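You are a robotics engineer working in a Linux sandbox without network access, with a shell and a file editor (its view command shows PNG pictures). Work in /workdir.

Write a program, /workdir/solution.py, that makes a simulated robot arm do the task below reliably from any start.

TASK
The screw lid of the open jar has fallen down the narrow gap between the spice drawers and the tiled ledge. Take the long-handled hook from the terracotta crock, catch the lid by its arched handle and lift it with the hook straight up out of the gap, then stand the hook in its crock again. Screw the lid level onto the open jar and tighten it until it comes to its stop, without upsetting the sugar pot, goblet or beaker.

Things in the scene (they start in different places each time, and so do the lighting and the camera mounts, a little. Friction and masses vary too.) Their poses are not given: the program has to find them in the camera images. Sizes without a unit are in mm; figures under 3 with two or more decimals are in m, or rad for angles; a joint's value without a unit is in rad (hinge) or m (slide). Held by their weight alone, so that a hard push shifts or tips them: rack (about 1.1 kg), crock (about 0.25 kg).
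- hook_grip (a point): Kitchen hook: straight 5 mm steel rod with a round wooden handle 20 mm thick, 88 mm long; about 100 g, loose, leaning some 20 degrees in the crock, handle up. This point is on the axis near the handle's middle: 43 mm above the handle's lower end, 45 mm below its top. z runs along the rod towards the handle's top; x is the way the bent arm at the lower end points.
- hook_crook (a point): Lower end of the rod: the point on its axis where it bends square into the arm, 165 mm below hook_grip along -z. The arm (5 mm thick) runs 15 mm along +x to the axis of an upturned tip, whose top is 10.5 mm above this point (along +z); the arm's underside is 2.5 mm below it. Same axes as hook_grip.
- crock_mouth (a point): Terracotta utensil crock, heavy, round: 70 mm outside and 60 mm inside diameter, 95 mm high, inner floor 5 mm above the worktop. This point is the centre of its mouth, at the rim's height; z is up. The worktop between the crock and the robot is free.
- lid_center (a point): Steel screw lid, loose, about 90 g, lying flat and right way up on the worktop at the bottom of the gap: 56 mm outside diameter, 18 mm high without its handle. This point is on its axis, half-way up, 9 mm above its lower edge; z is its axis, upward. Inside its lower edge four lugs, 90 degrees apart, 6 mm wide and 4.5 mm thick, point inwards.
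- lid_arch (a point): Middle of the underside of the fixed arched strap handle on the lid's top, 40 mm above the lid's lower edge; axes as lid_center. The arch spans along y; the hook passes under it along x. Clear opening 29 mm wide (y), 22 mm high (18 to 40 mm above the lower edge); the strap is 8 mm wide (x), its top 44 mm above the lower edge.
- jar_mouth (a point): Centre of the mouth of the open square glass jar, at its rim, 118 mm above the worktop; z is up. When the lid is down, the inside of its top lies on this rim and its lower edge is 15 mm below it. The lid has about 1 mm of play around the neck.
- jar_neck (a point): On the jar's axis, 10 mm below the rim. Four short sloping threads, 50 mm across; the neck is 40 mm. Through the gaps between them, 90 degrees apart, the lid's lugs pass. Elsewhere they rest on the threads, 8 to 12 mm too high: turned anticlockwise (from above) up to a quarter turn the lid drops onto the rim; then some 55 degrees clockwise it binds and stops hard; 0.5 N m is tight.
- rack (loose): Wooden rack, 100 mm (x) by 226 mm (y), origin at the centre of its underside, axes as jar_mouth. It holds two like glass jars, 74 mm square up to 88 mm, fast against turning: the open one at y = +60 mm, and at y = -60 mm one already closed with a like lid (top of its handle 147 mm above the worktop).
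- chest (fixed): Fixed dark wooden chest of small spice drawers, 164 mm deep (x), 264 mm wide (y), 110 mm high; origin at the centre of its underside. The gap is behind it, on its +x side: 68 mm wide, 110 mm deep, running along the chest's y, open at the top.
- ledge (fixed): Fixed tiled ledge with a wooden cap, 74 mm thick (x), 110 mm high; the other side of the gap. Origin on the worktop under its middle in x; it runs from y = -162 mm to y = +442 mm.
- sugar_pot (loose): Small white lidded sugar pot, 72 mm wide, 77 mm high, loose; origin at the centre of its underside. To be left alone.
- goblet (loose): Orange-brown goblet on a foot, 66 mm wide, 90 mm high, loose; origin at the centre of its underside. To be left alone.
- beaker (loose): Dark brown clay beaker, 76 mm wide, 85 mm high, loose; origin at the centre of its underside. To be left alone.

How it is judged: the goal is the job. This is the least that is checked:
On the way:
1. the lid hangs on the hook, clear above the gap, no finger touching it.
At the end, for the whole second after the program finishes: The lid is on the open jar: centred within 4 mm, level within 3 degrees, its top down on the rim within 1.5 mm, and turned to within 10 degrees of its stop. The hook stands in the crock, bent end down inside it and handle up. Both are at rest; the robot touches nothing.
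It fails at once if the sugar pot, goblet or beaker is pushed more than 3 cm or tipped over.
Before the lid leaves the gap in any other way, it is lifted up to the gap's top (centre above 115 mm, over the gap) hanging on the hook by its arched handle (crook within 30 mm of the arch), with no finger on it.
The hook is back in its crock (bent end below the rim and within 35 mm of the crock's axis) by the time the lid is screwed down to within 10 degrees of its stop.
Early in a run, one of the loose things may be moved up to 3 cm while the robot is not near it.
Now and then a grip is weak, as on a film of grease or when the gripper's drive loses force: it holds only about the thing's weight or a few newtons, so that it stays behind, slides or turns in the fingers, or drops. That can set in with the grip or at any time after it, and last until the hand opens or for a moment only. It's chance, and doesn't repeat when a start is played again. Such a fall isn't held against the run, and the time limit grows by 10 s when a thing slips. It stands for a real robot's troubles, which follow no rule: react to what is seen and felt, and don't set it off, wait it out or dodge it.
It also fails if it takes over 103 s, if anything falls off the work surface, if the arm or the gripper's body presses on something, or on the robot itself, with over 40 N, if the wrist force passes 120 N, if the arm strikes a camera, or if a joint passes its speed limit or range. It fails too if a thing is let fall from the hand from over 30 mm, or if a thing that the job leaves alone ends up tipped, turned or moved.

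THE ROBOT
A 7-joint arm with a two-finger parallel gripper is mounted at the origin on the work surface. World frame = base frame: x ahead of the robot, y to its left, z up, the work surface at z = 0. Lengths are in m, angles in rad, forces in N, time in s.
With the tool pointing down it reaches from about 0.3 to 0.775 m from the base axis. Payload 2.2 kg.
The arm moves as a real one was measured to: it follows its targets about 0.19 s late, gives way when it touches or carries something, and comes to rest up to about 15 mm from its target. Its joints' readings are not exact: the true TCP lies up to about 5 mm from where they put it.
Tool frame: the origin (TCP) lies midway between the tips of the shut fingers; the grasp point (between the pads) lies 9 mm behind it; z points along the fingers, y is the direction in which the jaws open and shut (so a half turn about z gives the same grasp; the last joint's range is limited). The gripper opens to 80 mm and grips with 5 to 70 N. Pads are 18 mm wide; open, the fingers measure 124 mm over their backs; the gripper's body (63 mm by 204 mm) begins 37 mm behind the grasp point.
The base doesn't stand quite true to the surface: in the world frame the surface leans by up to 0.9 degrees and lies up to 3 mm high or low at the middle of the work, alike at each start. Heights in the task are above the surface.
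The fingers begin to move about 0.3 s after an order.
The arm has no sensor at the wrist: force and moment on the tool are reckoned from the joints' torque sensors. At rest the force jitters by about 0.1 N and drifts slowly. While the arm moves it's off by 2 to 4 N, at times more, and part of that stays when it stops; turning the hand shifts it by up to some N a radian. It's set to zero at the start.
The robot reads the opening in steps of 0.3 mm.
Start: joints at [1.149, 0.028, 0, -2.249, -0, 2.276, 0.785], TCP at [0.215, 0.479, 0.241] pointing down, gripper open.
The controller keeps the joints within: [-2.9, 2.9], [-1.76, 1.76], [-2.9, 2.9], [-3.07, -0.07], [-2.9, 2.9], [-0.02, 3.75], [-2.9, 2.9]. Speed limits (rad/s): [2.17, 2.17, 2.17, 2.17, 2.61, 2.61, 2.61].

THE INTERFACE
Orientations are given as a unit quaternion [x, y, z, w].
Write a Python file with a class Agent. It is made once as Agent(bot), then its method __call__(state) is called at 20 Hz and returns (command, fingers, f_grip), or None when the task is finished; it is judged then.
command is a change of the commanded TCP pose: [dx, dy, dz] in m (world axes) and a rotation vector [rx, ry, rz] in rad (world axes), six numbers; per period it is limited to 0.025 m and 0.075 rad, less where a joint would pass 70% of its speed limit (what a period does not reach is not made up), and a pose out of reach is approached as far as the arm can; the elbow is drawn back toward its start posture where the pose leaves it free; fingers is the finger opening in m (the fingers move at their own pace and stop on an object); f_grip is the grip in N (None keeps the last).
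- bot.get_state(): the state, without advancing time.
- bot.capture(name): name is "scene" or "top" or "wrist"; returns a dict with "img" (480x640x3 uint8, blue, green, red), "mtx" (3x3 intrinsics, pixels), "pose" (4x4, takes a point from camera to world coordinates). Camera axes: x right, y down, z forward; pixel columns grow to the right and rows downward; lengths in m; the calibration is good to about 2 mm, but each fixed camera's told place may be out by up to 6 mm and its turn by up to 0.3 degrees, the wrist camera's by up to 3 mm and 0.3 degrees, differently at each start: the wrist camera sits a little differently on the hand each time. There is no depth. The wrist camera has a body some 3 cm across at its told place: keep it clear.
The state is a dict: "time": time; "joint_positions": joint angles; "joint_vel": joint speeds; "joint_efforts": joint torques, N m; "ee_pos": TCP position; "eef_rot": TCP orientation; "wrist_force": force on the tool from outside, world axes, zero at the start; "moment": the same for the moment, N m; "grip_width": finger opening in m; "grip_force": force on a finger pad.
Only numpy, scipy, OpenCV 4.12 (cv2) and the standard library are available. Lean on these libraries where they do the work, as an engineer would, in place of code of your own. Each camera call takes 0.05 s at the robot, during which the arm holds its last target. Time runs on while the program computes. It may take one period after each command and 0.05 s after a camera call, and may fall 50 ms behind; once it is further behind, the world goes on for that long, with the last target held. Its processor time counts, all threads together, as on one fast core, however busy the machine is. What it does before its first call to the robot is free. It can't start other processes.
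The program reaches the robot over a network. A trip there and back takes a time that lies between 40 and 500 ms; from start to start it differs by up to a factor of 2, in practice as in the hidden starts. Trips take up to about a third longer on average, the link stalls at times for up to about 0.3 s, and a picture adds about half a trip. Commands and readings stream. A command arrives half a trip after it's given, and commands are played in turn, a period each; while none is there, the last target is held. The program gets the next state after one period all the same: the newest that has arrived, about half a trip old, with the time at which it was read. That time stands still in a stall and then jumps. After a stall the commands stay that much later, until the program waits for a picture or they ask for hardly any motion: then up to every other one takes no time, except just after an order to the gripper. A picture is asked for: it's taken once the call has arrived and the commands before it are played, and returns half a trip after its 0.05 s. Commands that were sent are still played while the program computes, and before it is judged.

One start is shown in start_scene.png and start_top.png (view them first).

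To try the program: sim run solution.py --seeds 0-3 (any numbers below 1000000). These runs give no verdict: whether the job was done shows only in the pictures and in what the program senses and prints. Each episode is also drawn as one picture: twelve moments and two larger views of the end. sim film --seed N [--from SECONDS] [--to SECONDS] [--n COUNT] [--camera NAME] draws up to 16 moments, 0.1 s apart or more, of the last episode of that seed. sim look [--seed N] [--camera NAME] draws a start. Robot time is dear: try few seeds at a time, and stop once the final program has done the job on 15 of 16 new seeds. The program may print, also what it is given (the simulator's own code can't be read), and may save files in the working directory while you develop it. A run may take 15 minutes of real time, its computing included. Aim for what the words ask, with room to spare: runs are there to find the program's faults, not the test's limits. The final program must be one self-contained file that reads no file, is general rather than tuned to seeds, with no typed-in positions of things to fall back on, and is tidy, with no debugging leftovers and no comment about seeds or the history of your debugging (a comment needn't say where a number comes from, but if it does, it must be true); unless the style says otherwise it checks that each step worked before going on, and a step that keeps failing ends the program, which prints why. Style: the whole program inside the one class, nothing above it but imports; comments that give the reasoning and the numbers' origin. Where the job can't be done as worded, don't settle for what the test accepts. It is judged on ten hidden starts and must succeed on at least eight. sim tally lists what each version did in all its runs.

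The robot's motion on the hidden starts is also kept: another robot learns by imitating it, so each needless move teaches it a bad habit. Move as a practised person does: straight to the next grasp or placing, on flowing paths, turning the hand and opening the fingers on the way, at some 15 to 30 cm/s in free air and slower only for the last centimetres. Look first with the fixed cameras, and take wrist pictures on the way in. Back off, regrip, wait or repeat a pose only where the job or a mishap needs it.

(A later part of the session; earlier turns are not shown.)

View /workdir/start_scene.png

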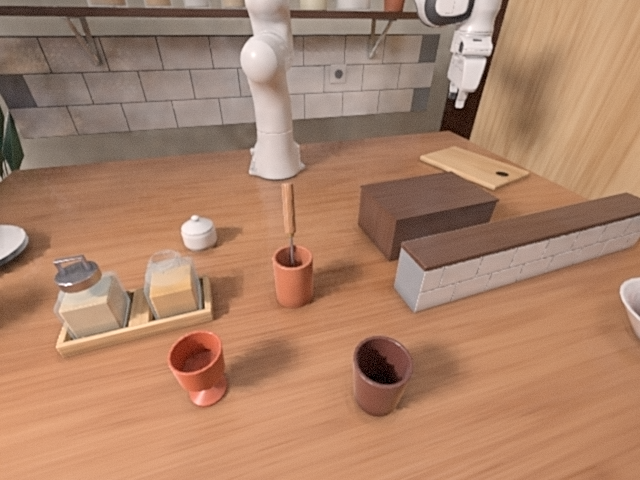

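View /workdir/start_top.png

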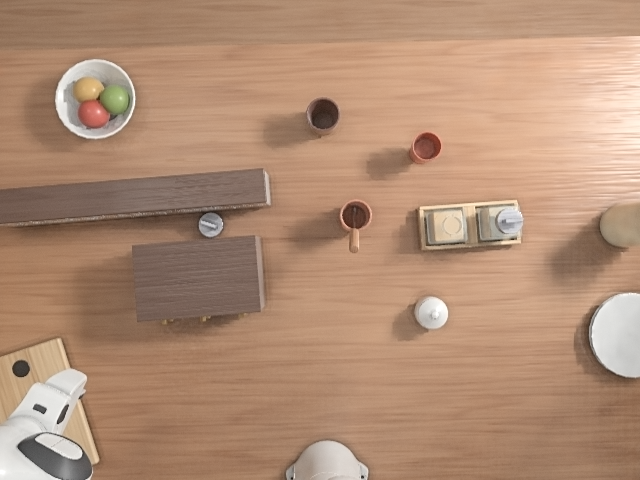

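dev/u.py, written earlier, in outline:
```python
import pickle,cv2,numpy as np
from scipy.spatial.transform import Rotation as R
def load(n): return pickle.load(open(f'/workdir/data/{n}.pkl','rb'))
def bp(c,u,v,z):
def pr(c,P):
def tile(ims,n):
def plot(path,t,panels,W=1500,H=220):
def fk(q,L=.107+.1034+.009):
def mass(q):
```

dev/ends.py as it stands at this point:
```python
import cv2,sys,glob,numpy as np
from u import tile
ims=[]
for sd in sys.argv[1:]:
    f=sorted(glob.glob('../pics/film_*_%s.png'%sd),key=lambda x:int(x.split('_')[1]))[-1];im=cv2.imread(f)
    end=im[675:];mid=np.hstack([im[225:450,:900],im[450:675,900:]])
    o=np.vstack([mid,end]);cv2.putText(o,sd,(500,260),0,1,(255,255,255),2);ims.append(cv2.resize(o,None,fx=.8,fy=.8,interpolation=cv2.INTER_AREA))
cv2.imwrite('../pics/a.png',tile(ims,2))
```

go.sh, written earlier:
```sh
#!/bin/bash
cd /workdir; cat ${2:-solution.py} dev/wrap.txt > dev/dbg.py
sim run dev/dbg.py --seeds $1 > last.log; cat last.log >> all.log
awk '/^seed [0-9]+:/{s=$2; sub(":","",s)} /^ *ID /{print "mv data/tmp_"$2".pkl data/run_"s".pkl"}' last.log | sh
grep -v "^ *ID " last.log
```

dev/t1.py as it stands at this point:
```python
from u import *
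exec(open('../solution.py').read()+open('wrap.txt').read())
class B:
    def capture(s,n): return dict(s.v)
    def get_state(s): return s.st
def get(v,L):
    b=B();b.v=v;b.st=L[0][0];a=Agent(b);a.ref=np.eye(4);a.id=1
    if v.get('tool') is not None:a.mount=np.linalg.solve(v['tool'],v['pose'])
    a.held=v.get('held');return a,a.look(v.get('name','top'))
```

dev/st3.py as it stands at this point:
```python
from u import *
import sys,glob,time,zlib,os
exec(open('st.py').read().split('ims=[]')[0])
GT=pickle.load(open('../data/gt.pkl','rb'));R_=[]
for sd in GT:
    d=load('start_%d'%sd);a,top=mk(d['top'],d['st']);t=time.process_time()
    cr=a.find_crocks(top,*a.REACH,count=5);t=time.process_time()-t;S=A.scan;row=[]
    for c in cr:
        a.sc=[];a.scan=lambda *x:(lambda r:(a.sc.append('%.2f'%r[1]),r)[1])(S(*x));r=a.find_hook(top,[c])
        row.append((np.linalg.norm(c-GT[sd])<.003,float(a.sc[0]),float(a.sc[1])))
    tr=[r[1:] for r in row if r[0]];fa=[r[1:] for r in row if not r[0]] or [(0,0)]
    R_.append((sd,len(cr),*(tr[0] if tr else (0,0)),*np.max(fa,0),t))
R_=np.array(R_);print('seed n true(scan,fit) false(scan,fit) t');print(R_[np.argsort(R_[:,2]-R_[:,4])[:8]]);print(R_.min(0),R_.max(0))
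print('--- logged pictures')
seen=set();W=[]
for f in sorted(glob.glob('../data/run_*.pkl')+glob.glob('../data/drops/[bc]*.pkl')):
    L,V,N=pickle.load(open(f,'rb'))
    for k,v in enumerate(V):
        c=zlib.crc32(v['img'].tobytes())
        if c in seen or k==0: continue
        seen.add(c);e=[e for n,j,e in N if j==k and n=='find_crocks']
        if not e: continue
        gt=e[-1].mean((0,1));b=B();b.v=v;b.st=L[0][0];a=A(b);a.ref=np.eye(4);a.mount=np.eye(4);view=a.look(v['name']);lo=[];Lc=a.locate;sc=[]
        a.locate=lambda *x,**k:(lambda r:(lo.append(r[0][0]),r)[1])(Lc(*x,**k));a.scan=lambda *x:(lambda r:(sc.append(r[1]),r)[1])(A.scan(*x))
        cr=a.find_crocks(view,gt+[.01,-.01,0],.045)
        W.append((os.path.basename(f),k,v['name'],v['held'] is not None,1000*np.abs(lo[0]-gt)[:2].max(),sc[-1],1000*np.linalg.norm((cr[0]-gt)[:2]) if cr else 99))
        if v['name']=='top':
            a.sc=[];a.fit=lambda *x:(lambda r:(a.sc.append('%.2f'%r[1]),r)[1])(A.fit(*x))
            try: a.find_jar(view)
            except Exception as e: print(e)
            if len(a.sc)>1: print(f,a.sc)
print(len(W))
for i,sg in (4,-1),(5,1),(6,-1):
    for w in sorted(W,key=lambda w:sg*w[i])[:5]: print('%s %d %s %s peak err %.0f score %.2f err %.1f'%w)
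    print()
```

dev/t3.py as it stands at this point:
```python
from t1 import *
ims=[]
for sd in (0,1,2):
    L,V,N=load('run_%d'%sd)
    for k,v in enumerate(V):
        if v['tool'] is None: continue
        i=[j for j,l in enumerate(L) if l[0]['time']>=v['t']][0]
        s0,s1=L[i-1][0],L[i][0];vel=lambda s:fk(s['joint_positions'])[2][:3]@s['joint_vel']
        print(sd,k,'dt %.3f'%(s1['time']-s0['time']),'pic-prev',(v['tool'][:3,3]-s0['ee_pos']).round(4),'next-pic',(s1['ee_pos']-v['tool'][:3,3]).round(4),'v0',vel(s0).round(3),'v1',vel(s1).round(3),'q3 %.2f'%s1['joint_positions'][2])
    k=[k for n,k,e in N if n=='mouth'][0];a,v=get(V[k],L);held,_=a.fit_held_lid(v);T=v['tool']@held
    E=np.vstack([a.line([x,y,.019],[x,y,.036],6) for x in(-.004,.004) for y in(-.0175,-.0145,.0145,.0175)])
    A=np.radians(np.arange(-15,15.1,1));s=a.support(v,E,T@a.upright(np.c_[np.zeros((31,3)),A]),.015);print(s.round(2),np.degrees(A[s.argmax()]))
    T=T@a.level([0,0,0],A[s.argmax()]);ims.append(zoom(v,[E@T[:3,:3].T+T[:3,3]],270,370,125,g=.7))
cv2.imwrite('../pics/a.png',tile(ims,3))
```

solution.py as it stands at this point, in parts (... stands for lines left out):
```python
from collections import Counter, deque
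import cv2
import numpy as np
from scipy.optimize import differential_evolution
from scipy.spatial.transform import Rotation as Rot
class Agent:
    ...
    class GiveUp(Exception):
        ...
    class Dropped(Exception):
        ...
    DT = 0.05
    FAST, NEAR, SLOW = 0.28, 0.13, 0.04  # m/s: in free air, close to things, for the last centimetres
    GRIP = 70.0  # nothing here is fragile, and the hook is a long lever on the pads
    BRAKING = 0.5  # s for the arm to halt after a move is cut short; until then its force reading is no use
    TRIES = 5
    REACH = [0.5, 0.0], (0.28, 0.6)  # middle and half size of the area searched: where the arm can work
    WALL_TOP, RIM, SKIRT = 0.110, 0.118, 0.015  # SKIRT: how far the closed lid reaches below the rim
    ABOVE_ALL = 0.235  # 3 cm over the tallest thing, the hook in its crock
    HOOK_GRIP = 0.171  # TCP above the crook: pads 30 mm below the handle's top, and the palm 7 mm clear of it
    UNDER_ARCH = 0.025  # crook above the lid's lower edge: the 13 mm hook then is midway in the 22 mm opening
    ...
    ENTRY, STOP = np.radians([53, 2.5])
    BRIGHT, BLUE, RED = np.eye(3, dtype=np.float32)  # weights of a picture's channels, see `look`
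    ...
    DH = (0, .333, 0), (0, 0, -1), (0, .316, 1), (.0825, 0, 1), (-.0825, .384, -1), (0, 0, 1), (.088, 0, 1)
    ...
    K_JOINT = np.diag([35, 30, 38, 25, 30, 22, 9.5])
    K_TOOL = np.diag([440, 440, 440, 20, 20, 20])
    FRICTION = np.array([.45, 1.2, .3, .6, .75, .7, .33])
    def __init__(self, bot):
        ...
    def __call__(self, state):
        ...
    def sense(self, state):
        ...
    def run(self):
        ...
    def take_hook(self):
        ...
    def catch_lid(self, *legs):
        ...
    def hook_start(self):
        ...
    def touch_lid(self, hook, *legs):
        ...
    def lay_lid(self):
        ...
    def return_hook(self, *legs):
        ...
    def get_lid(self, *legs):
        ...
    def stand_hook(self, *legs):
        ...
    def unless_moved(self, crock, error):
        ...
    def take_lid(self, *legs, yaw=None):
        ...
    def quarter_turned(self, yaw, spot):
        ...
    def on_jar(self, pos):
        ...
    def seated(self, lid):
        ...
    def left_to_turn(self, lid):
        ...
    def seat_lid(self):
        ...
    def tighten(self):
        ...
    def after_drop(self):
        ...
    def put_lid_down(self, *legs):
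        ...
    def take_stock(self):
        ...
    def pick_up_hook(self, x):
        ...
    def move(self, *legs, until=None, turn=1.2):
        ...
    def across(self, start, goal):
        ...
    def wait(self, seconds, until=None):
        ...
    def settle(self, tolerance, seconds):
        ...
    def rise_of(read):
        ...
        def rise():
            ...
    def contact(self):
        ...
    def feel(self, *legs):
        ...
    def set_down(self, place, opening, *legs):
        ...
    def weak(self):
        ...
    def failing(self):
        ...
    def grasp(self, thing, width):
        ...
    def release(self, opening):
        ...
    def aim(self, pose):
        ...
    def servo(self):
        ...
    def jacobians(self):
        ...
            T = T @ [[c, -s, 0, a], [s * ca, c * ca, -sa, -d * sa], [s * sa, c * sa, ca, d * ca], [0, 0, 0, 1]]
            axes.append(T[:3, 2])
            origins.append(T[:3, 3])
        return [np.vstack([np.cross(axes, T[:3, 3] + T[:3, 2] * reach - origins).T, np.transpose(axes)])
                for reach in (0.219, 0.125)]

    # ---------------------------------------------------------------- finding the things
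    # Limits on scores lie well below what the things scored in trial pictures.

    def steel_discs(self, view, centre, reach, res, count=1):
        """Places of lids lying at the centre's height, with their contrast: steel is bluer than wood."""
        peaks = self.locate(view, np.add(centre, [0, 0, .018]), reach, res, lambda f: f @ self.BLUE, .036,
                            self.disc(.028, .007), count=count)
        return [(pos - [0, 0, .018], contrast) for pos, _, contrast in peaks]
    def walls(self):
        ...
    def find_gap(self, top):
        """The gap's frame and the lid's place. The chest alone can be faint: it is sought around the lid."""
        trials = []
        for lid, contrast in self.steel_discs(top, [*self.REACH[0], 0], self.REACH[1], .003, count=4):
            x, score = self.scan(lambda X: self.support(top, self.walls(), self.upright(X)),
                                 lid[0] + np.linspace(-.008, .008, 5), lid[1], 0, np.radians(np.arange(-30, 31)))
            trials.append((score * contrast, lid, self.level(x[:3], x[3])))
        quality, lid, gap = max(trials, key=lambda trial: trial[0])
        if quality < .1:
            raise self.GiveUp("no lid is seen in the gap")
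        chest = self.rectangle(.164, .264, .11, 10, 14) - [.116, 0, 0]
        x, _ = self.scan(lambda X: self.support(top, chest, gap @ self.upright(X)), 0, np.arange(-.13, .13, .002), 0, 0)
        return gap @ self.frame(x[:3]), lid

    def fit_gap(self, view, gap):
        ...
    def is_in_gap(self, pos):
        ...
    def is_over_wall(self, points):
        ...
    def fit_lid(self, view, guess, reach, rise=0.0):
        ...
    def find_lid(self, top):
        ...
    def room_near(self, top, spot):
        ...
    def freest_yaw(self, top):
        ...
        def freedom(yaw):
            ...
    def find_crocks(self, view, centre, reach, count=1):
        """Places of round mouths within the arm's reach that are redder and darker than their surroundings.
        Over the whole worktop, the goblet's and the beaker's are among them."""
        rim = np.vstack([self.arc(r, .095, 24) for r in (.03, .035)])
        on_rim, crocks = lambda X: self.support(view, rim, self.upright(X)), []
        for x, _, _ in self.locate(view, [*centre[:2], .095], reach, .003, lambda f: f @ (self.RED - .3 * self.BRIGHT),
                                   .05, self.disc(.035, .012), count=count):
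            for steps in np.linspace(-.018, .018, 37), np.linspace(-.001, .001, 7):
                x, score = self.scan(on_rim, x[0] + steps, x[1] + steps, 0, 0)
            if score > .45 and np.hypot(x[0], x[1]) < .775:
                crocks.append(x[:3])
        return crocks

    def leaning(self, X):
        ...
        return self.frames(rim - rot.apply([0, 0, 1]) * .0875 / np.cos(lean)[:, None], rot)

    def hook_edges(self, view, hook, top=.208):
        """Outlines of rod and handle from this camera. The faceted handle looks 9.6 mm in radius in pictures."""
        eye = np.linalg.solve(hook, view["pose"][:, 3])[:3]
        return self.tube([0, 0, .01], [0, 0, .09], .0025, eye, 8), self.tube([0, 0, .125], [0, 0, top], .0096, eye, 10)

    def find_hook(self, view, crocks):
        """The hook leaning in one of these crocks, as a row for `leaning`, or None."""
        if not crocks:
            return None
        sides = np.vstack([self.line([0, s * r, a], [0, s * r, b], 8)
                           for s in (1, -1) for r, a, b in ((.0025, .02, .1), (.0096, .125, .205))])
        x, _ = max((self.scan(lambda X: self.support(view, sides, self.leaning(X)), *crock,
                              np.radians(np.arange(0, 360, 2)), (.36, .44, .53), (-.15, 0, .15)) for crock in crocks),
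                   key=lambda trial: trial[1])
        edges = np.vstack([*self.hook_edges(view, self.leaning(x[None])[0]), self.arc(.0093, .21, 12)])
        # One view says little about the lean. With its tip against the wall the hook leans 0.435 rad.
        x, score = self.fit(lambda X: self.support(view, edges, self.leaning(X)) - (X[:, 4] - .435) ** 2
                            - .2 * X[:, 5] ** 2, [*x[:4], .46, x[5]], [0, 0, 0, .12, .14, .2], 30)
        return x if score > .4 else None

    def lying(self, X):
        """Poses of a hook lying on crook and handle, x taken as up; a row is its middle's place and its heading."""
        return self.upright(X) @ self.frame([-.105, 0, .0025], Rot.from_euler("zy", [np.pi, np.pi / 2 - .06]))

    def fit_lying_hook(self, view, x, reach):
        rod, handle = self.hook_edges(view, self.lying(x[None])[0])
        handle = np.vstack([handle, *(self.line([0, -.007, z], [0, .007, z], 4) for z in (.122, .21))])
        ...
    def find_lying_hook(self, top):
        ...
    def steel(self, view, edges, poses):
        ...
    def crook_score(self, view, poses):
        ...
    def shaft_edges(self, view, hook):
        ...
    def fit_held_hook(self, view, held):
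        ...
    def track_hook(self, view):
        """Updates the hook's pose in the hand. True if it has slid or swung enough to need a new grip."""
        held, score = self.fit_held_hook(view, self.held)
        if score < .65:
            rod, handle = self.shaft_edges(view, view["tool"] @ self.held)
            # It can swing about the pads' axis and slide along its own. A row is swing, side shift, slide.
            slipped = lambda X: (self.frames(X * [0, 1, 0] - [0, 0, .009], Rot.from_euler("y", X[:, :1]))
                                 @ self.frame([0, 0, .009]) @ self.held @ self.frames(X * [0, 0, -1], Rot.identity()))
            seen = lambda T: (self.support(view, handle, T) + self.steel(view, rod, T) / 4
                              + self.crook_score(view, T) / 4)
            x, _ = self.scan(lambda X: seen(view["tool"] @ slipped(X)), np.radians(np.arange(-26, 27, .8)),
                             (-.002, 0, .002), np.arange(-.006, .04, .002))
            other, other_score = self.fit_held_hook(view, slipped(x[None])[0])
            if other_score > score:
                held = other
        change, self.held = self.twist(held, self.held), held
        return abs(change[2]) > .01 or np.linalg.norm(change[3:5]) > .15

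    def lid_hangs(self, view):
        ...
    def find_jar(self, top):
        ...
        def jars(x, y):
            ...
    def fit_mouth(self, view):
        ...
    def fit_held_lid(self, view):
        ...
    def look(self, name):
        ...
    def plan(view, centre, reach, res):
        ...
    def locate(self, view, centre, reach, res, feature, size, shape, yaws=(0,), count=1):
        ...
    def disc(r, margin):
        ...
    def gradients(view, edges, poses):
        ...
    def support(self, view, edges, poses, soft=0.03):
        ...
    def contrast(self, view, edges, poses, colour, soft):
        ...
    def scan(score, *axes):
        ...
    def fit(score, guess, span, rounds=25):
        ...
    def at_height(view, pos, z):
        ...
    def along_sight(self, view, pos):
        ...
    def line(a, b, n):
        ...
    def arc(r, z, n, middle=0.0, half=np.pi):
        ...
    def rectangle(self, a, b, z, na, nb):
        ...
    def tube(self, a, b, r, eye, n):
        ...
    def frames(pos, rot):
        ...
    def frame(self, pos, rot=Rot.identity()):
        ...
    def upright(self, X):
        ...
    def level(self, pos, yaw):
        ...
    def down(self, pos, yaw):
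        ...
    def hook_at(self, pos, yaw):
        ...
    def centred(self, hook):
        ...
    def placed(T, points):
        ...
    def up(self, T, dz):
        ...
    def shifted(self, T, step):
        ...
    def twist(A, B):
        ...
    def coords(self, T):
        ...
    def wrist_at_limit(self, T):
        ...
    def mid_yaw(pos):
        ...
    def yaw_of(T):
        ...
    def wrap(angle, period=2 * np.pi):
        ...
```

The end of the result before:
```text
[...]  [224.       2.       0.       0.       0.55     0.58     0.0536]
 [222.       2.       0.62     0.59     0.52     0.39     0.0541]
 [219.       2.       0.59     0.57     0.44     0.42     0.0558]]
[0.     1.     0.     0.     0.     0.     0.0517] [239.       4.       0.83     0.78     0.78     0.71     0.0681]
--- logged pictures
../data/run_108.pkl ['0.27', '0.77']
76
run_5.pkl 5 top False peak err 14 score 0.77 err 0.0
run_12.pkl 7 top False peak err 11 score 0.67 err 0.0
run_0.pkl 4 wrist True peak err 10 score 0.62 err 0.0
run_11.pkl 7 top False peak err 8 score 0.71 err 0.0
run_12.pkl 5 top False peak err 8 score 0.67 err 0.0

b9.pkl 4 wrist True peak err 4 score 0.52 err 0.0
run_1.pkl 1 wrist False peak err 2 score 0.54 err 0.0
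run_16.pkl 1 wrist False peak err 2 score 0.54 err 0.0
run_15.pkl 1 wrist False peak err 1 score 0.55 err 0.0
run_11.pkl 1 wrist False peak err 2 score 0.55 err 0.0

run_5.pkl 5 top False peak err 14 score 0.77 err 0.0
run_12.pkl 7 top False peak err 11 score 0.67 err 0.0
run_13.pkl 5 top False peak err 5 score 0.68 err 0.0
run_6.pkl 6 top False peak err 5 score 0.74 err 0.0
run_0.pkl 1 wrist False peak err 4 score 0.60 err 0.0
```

```bash
cd /workdir && sed -i 's/np.linspace(-.018, .018, 37), np.linspace(-.001, .001, 7)/np.linspace(-.022, .022, 45), np.linspace(-.001, .001, 7)/' solution.py; cd dev; sed -i 's/np.linalg.norm(c-GT\[sd\])<.003/np.linalg.norm(c-GT[sd])<.012/' st3.py; python3 st3.py ../solution.py | head -12; python3 st.py ../solution.py 0 300 | awk '{print}' | grep -cE "Error|GiveUp"; python3 - <<'P'
from u import *
import sys;sys.argv=['','../solution.py']
exec(open('st.py').read().split('ims=[]')[0])
GT=pickle.load(open('../data/gt.pkl','rb'));ims=[];Q=[]
for sd in GT:
    d=load('start_%d'%sd);a,top=mk(d['top'],d['st'])
    st=a.find_hook(top,a.find_crocks(top,*a.REACH,count=5));T=a.leaning(st[None])[0];P=lambda T,e:e@T[:3,:3].T+T[:3,3]
    p=pr(d['top'],st[:3]+[-.02,0,.095]);im=zoom(d['top'],[P(T,np.vstack(a.hook_edges(top,T))),a.arc(.035,.095,20)+st[:3]],p[0],p[1],36,176);cv2.putText(im,str(sd),(3,14),0,.45,(255,255,255),1);ims.append(im)
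    q=[]
    for lid, c in a.steel_discs(top, [*a.REACH[0], 0], a.REACH[1], .003, count=4):
        x, s = a.scan(lambda X: a.support(top, a.walls(), a.upright(X)),lid[0] + np.linspace(-.008, .008, 5), lid[1], 0, np.radians(np.arange(-30, 31)));q.append(s*c)
    Q.append(sorted(q)[::-1][:2])
Q=np.array(Q);print('gap quality min true',Q[:,0].min(),'max false',Q[:,1].max(),'min ratio',(Q[:,0]/Q[:,1]).min())
cv2.imwrite('../pics/a.png',tile(ims,11))
P
```

View /workdir/pics/a.png

```text
seed n true(scan,fit) false(scan,fit) t
[[222.       2.       0.62     0.59     0.52     0.39     0.073 ]
 [219.       2.       0.59     0.57     0.44     0.42     0.0751]
 [  4.       2.       0.55     0.61     0.37     0.26     0.0733]
 [110.       3.       0.7      0.62     0.46     0.35     0.0737]
 [207.       2.       0.79     0.71     0.55     0.41     0.0706]
 [231.       2.       0.7      0.61     0.45     0.33     0.0707]
 [236.       3.       0.81     0.74     0.56     0.44     0.0738]
 [223.       2.       0.67     0.55     0.42     0.33     0.0723]]
[0.     1.     0.49   0.49   0.     0.     0.0666] [239.       4.       0.83     0.78     0.56     0.45     0.1132]
--- logged pictures
../data/run_108.pkl ['0.27', '0.77']
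0
gap quality min true 0.15949206 max false 0.090749 min ratio 2.1632788
```

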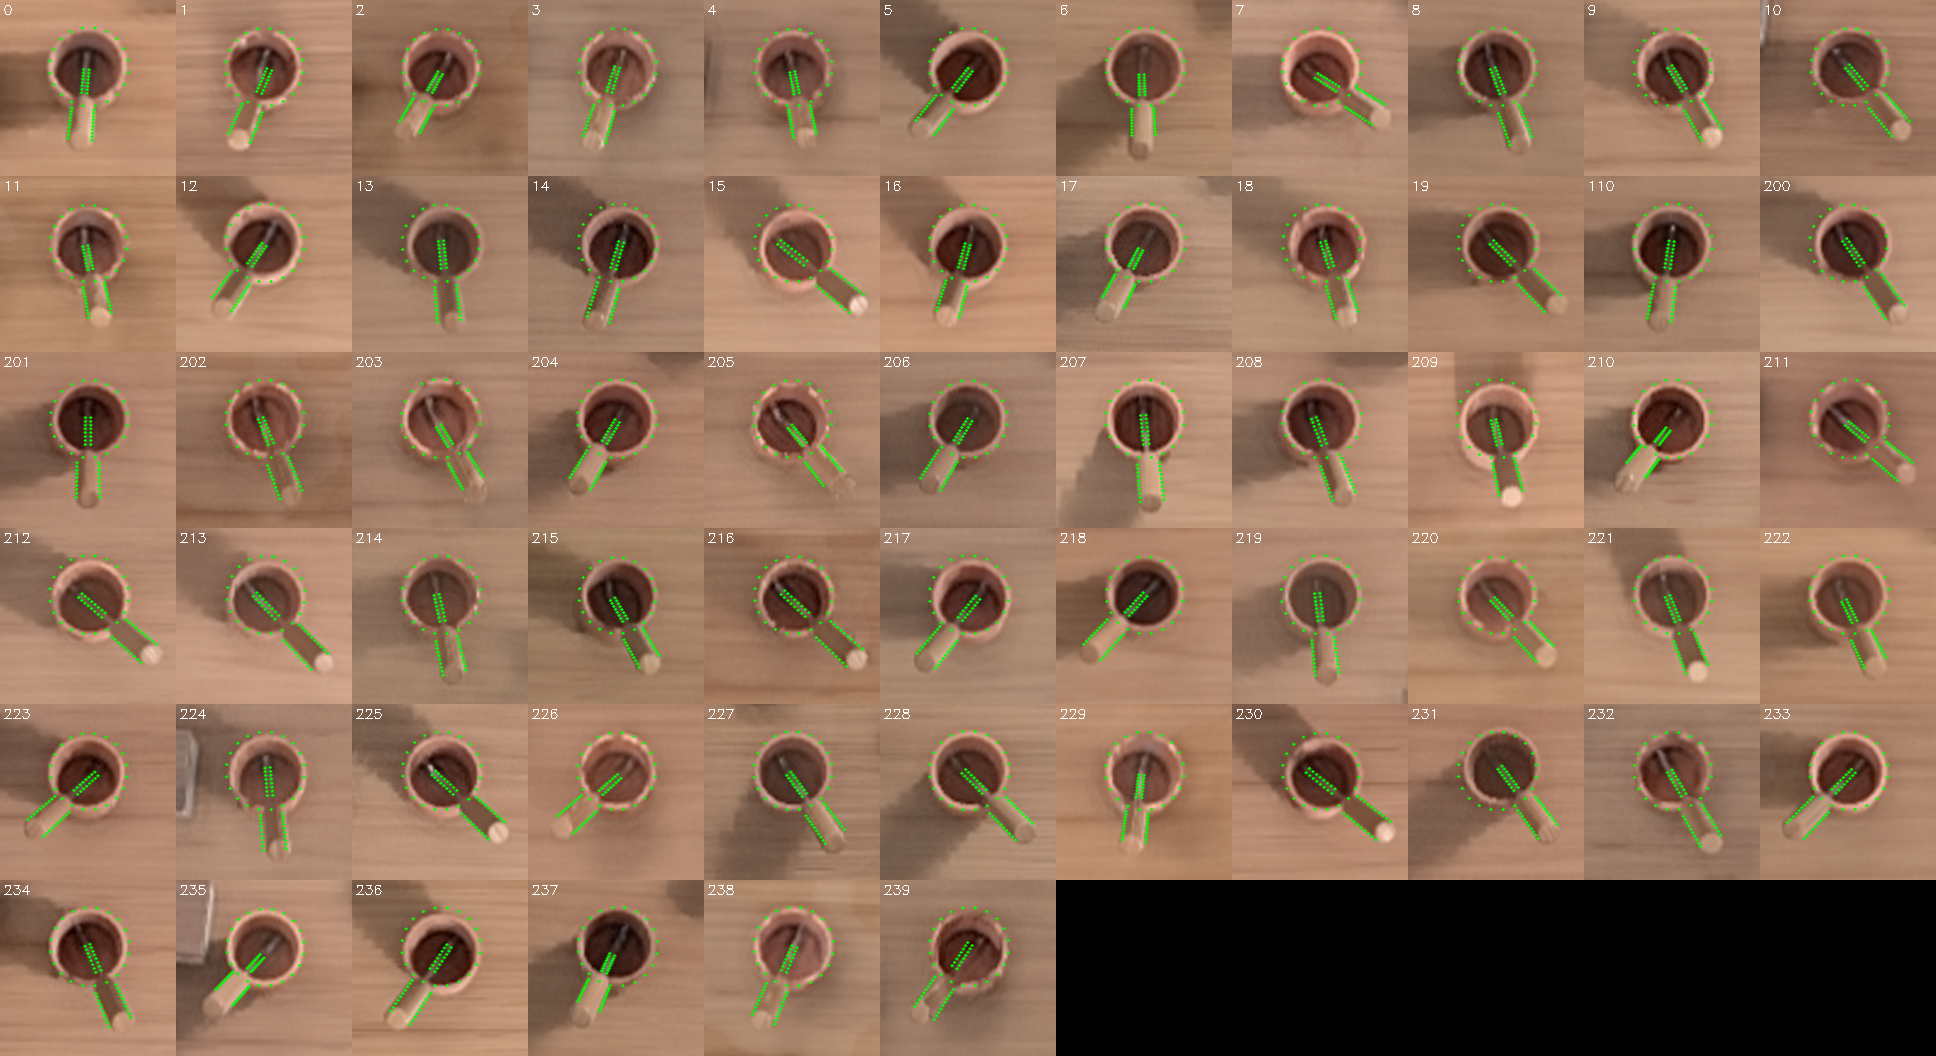

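```bash
cd /workdir && python3 - <<'P'
s=open('solution.py').read()
def rep(a,b,n=1):
    global s
    assert s.count(a)==n,(a,s.count(a))
    s=s.replace(a,b)
a=s.index('    def find_hook(self'); b=s.index('    def lying(self')
s=s[:a]+'''    def find_hook(self, view, crocks):
        """The hook leaning in one of these crocks, as a row for `leaning`, or None."""
        sides = np.vstack([self.line([0, s * r, a], [0, s * r, b], 8)
                           for s in (1, -1) for r, a, b in ((.0025, .02, .1), (.0096, .125, .205))])
        best, best_score = None, .38
        for crock in crocks:
            x, _ = self.scan(lambda X: self.support(view, sides, self.leaning(X)), *crock,
                             np.radians(np.arange(0, 360, 2)), (.36, .44, .53), (-.15, 0, .15))
            edges = np.vstack([*self.hook_edges(view, self.leaning(x[None])[0]), self.arc(.0093, .21, 12)])
            # One view says little about the lean. With its tip against the wall the hook leans 0.435 rad.
            x, score = self.fit(lambda X: self.support(view, edges, self.leaning(X)) - (X[:, 4] - .435) ** 2
                                - .2 * X[:, 5] ** 2, [*x[:4], .46, x[5]], [0, 0, 0, .12, .14, .2], 30)
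            if score > best_score:
                best, best_score = x, score
        return best

'''+s[b:]
rep("if score > .45 and np.hypot","if score > .4 and np.hypot")
rep('''        quality, lid, gap = max(trials, key=lambda trial: trial[0])
        if quality < .1:
            raise self.GiveUp("no lid is seen in the gap")
''','''        _, lid, gap = max(trials, key=lambda trial: trial[0])
''')
rep("# Limits on scores lie well below what","# Limits on scores lie below the least that")
open('solution.py','w').write(s)
P
cat > sum.sh <<'P'
#!/bin/bash
awk '/^seed [0-9]+: /{printf "\n%s\n",$0} /peaks/{print} /find_hook|find_crocks|fit_lid|fit_held|fit_mouth|lid_hangs|fit_gap|find_jar/{n=$2; $1="";$2=""; gsub(/<\[[^>]*>/,""); gsub(/\[[^]]*\]/,""); gsub(/[(),]/,""); gsub(/ +/," "); printf "%s%s; ",n,$0} /WEAK|Giving|Done|tighten ->|touch_lid ->|Error|Trace/{printf "\n   %s\n",$0}' last.log
P
chmod +x sum.sh; cd dev; python3 st.py ../solution.py 0 300 | grep -cE "Error|GiveUp"; cd ..; sim run --help | head -12; for s in 229 226 239 205; do ./go.sh $s >/dev/null; ./sum.sh; done
```

```text
0
usage: sim run [-h] [--seeds SEEDS] [--film] program

positional arguments:
  program

options:
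  -h, --help     show this help message and exit
  --seeds SEEDS
  --film

seed 229: ran (39.9 s, 0.54 s of it while the program computed)
  peaks (forces smoothed over 0.04 s; joint_speed as a share of its limit): {'wrist_N': 11.9, 'joint_speed': 0.52}
fit_lid L0.46 0.73 0.82 0.82; find_crocks L0.27 0.65 0.65 0.66 0.66 0.38 0.38 0.38 0.38 0.23 0.23; find_hook 0.34 0.3 0.77 0.68; find_crocks L0.29 0.6 0.61; find_hook 0.7 0.62; fit_held_hook 1.01 1.01 1.78 0.93 ; fit_lid L0.62 0.72 0.8 0.81; fit_gap 0.67; 
       11.54 touch_lid -> -0.0007134 
lid_hangs True L0.53 L0.25; 
       17.68 touch_lid -> -0.001606 
lid_hangs False L0.08 L0.08; fit_held_hook 0.941 0.94 1.85 1.09 ; find_crocks L0.35 0.62 0.62; find_crocks L0.20 0.67 0.68; find_hook 0.57 0.56; find_jar L0.66 0.77; fit_lid L0.40 0.58 0.67 0.7; fit_mouth L0.02 0.71; fit_held_lid 0.61 ; fit_lid L0.51 0.45 0.76 0.77; 
       38.48 tighten -> None final [0.0026 0.0009 0.0001] rel 2.3

       Done, by way of: take_hook x1, catch_lid x1, lay_lid x1, return_hook x1, take_lid x1, seat_lid x1, tighten x1.

seed 226: ran (37.59 s, 0.54 s of it while the program computed)
  peaks (forces smoothed over 0.04 s; joint_speed as a share of its limit): {'wrist_N': 11.0, 'joint_speed': 0.48}
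fit_lid L0.38 0.71 0.69 0.71; find_crocks L0.31 0.7 0.71 0.72 0.72 0.24 0.24 0.37 0.37 0.31 0.31; find_hook 0.21 0.18 0.49 0.5; find_crocks L0.40 0.63 0.64; find_hook 0.63 0.58; fit_held_hook 0.9886 0.99 1.91 0.99 ; fit_lid L0.52 0.69 0.78 0.79; fit_gap 0.39; 
       10.84 touch_lid -> -0.0002204 
lid_hangs True L0.48 L0.23; 
       16.38 touch_lid -> -0.001025 
lid_hangs False L0.08 L0.09; fit_held_hook 0.8068 0.81 1.47 0.96 ; find_crocks L0.39 0.62 0.62; find_crocks L0.24 0.7 0.71; find_hook 0.75 0.7; find_jar L0.54 0.72; fit_lid L0.43 0.59 0.65 0.65; fit_mouth L0.02 0.69; fit_held_lid 0.61 ; fit_lid L0.44 0.42 0.69 0.72; 
       36.23 tighten -> None final [ 0.0017 -0.0004 -0.0001] rel 4.6

       Done, by way of: take_hook x1, catch_lid x1, lay_lid x1, return_hook x1, take_lid x1, seat_lid x1, tighten x1.

seed 239: ran (39.39 s, 0.36 s of it while the program computed)
  peaks (forces smoothed over 0.04 s; joint_speed as a share of its limit): {'wrist_N': 12.29, 'joint_speed': 0.52}
fit_lid L0.38 0.74 0.82 0.83; find_crocks L0.46 0.71 0.72 0.71 0.71 0.34 0.34 0.26 0.26 0.22 0.22; find_hook 0.62 0.52 0.29 0.28; find_crocks L0.47 0.65 0.65; find_hook 0.61 0.63; fit_held_hook 1.021 1.02 1.68 0.93 ; fit_lid L0.45 0.69 0.83 0.83; fit_gap 0.57; 
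       11.73 touch_lid -> -0.0004121 
lid_hangs True L0.43 L0.20; 
       17.83 touch_lid -> -0.001073 
lid_hangs False L0.08 L0.09; fit_held_hook 0.744 0.74 1.47 0.97 ; find_crocks L0.44 0.66 0.67; find_crocks L0.41 0.67 0.67; find_hook 0.72 0.71; find_jar L0.54 0.66; fit_lid L0.35 0.54 0.77 0.8; fit_mouth L0.02 0.69; fit_held_lid 0.59 ; fit_lid L0.36 0.44 0.65 0.71; 
       38.04 tighten -> None final [ 0.0019 -0.0019 -0.001 ] rel 0.3

       Done, by way of: take_hook x1, catch_lid x1, lay_lid x1, return_hook x1, take_lid x1, seat_lid x1, tighten x1.

seed 205: ran (38.38 s, 0.65 s of it while the program computed)
  peaks (forces smoothed over 0.04 s; joint_speed as a share of its limit): {'wrist_N': 13.14, 'joint_speed': 0.48}
fit_lid L0.39 0.73 0.8 0.81; find_crocks L0.42 0.69 0.69 0.63 0.63 0.25 0.26 0.31 0.32 0.19 0.2; find_hook 0.3 0.28 0.63 0.51; find_crocks L0.40 0.63 0.63; find_hook 0.62 0.57; fit_held_hook 0.886 0.89 1.45 0.94 ; fit_lid L0.48 0.69 0.85 0.86; fit_gap 0.39; 
       11.06 touch_lid -> 0.0006446 
lid_hangs True L0.49 L0.21; 
       16.58 touch_lid -> -0.0003997 
lid_hangs False L0.08 L0.12; fit_held_hook 0.608 0.61 1.58 0.81 ; fit_held_hook 0.6336 0.63 1.54 0.97 ; find_crocks L0.45 0.62 0.63; find_crocks L0.36 0.65 0.66; find_hook 0.75 0.64; find_jar L0.54 0.75; fit_lid L0.38 0.52 0.64 0.66; fit_mouth L0.02 0.69; fit_held_lid 0.62 ; fit_lid L0.40 0.41 0.71 0.75; 
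       36.98 tighten -> None final [ 0.0023 -0.0022 -0.0008] rel 0.4

       Done, by way of: take_hook x1, catch_lid x1, lay_lid x1, return_hook x1, take_lid x1, seat_lid x1, tighten x1.
```

```bash
cd /workdir && python3 - <<'P'
s=open('solution.py').read()
a='''            if other_score > score:
                held = other'''
assert s.count(a)==1
s=s.replace(a,'''            if other_score > score + .1:  # wood against wood can score low with nothing amiss
                held = other''')
open('solution.py','w').write(s)
P
awk 'length>120{print FILENAME": "FNR": "length}' solution.py; grep -n -A1 "Limits on scores" solution.py; md5sum solution.py; sim run solution.py --seeds 300-303 | tee final2.log | grep -v drawn; cd dev; python3 ends.py 300 301 302 303; cd ..; sim tally | tail -1
```

View /workdir/pics/a.png

```text
588:    # Limits on scores lie below the least that the things scored in trial pictures.
589-
5eff171406bb51b3fafb1160a2c03f4b  solution.py
seed 300: ran (39.21 s, 1.31 s of it while the program computed)
  peaks (forces smoothed over 0.04 s; joint_speed as a share of its limit): {'wrist_N': 11.91, 'joint_speed': 0.53}
  printed:
    Done, by way of: take_hook x1, catch_lid x1, lay_lid x1, return_hook x1, take_lid x1, seat_lid x1, tighten x1.
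seed 301: ran (37.72 s, 0.94 s of it while the program computed)
  peaks (forces smoothed over 0.04 s; joint_speed as a share of its limit): {'wrist_N': 15.04, 'joint_speed': 0.48}
  printed:
    Done, by way of: take_hook x1, catch_lid x1, lay_lid x1, return_hook x1, take_lid x1, seat_lid x1, tighten x1.
seed 302: ran (39.27 s, 1.14 s of it while the program computed)
  peaks (forces smoothed over 0.04 s; joint_speed as a share of its limit): {'wrist_N': 11.6, 'joint_speed': 0.64}
  printed:
    Done, by way of: take_hook x1, catch_lid x1, lay_lid x1, return_hook x1, take_lid x1, seat_lid x1, tighten x1.
seed 303: ran (39.59 s, 1.29 s of it while the program computed)
  peaks (forces smoothed over 0.04 s; joint_speed as a share of its limit): {'wrist_N': 11.36, 'joint_speed': 0.52}
  printed:
    Done, by way of: take_hook x1, catch_lid x1, lay_lid x1, return_hook x1, take_lid x1, seat_lid x1, tighten x1.
4 run
version 19, solution.py as it stands: 4 runs, on seeds 300-303; peak wrist force 15 N, highest fall 0 mm, largest shift of a thing to be left alone 0 mm
```

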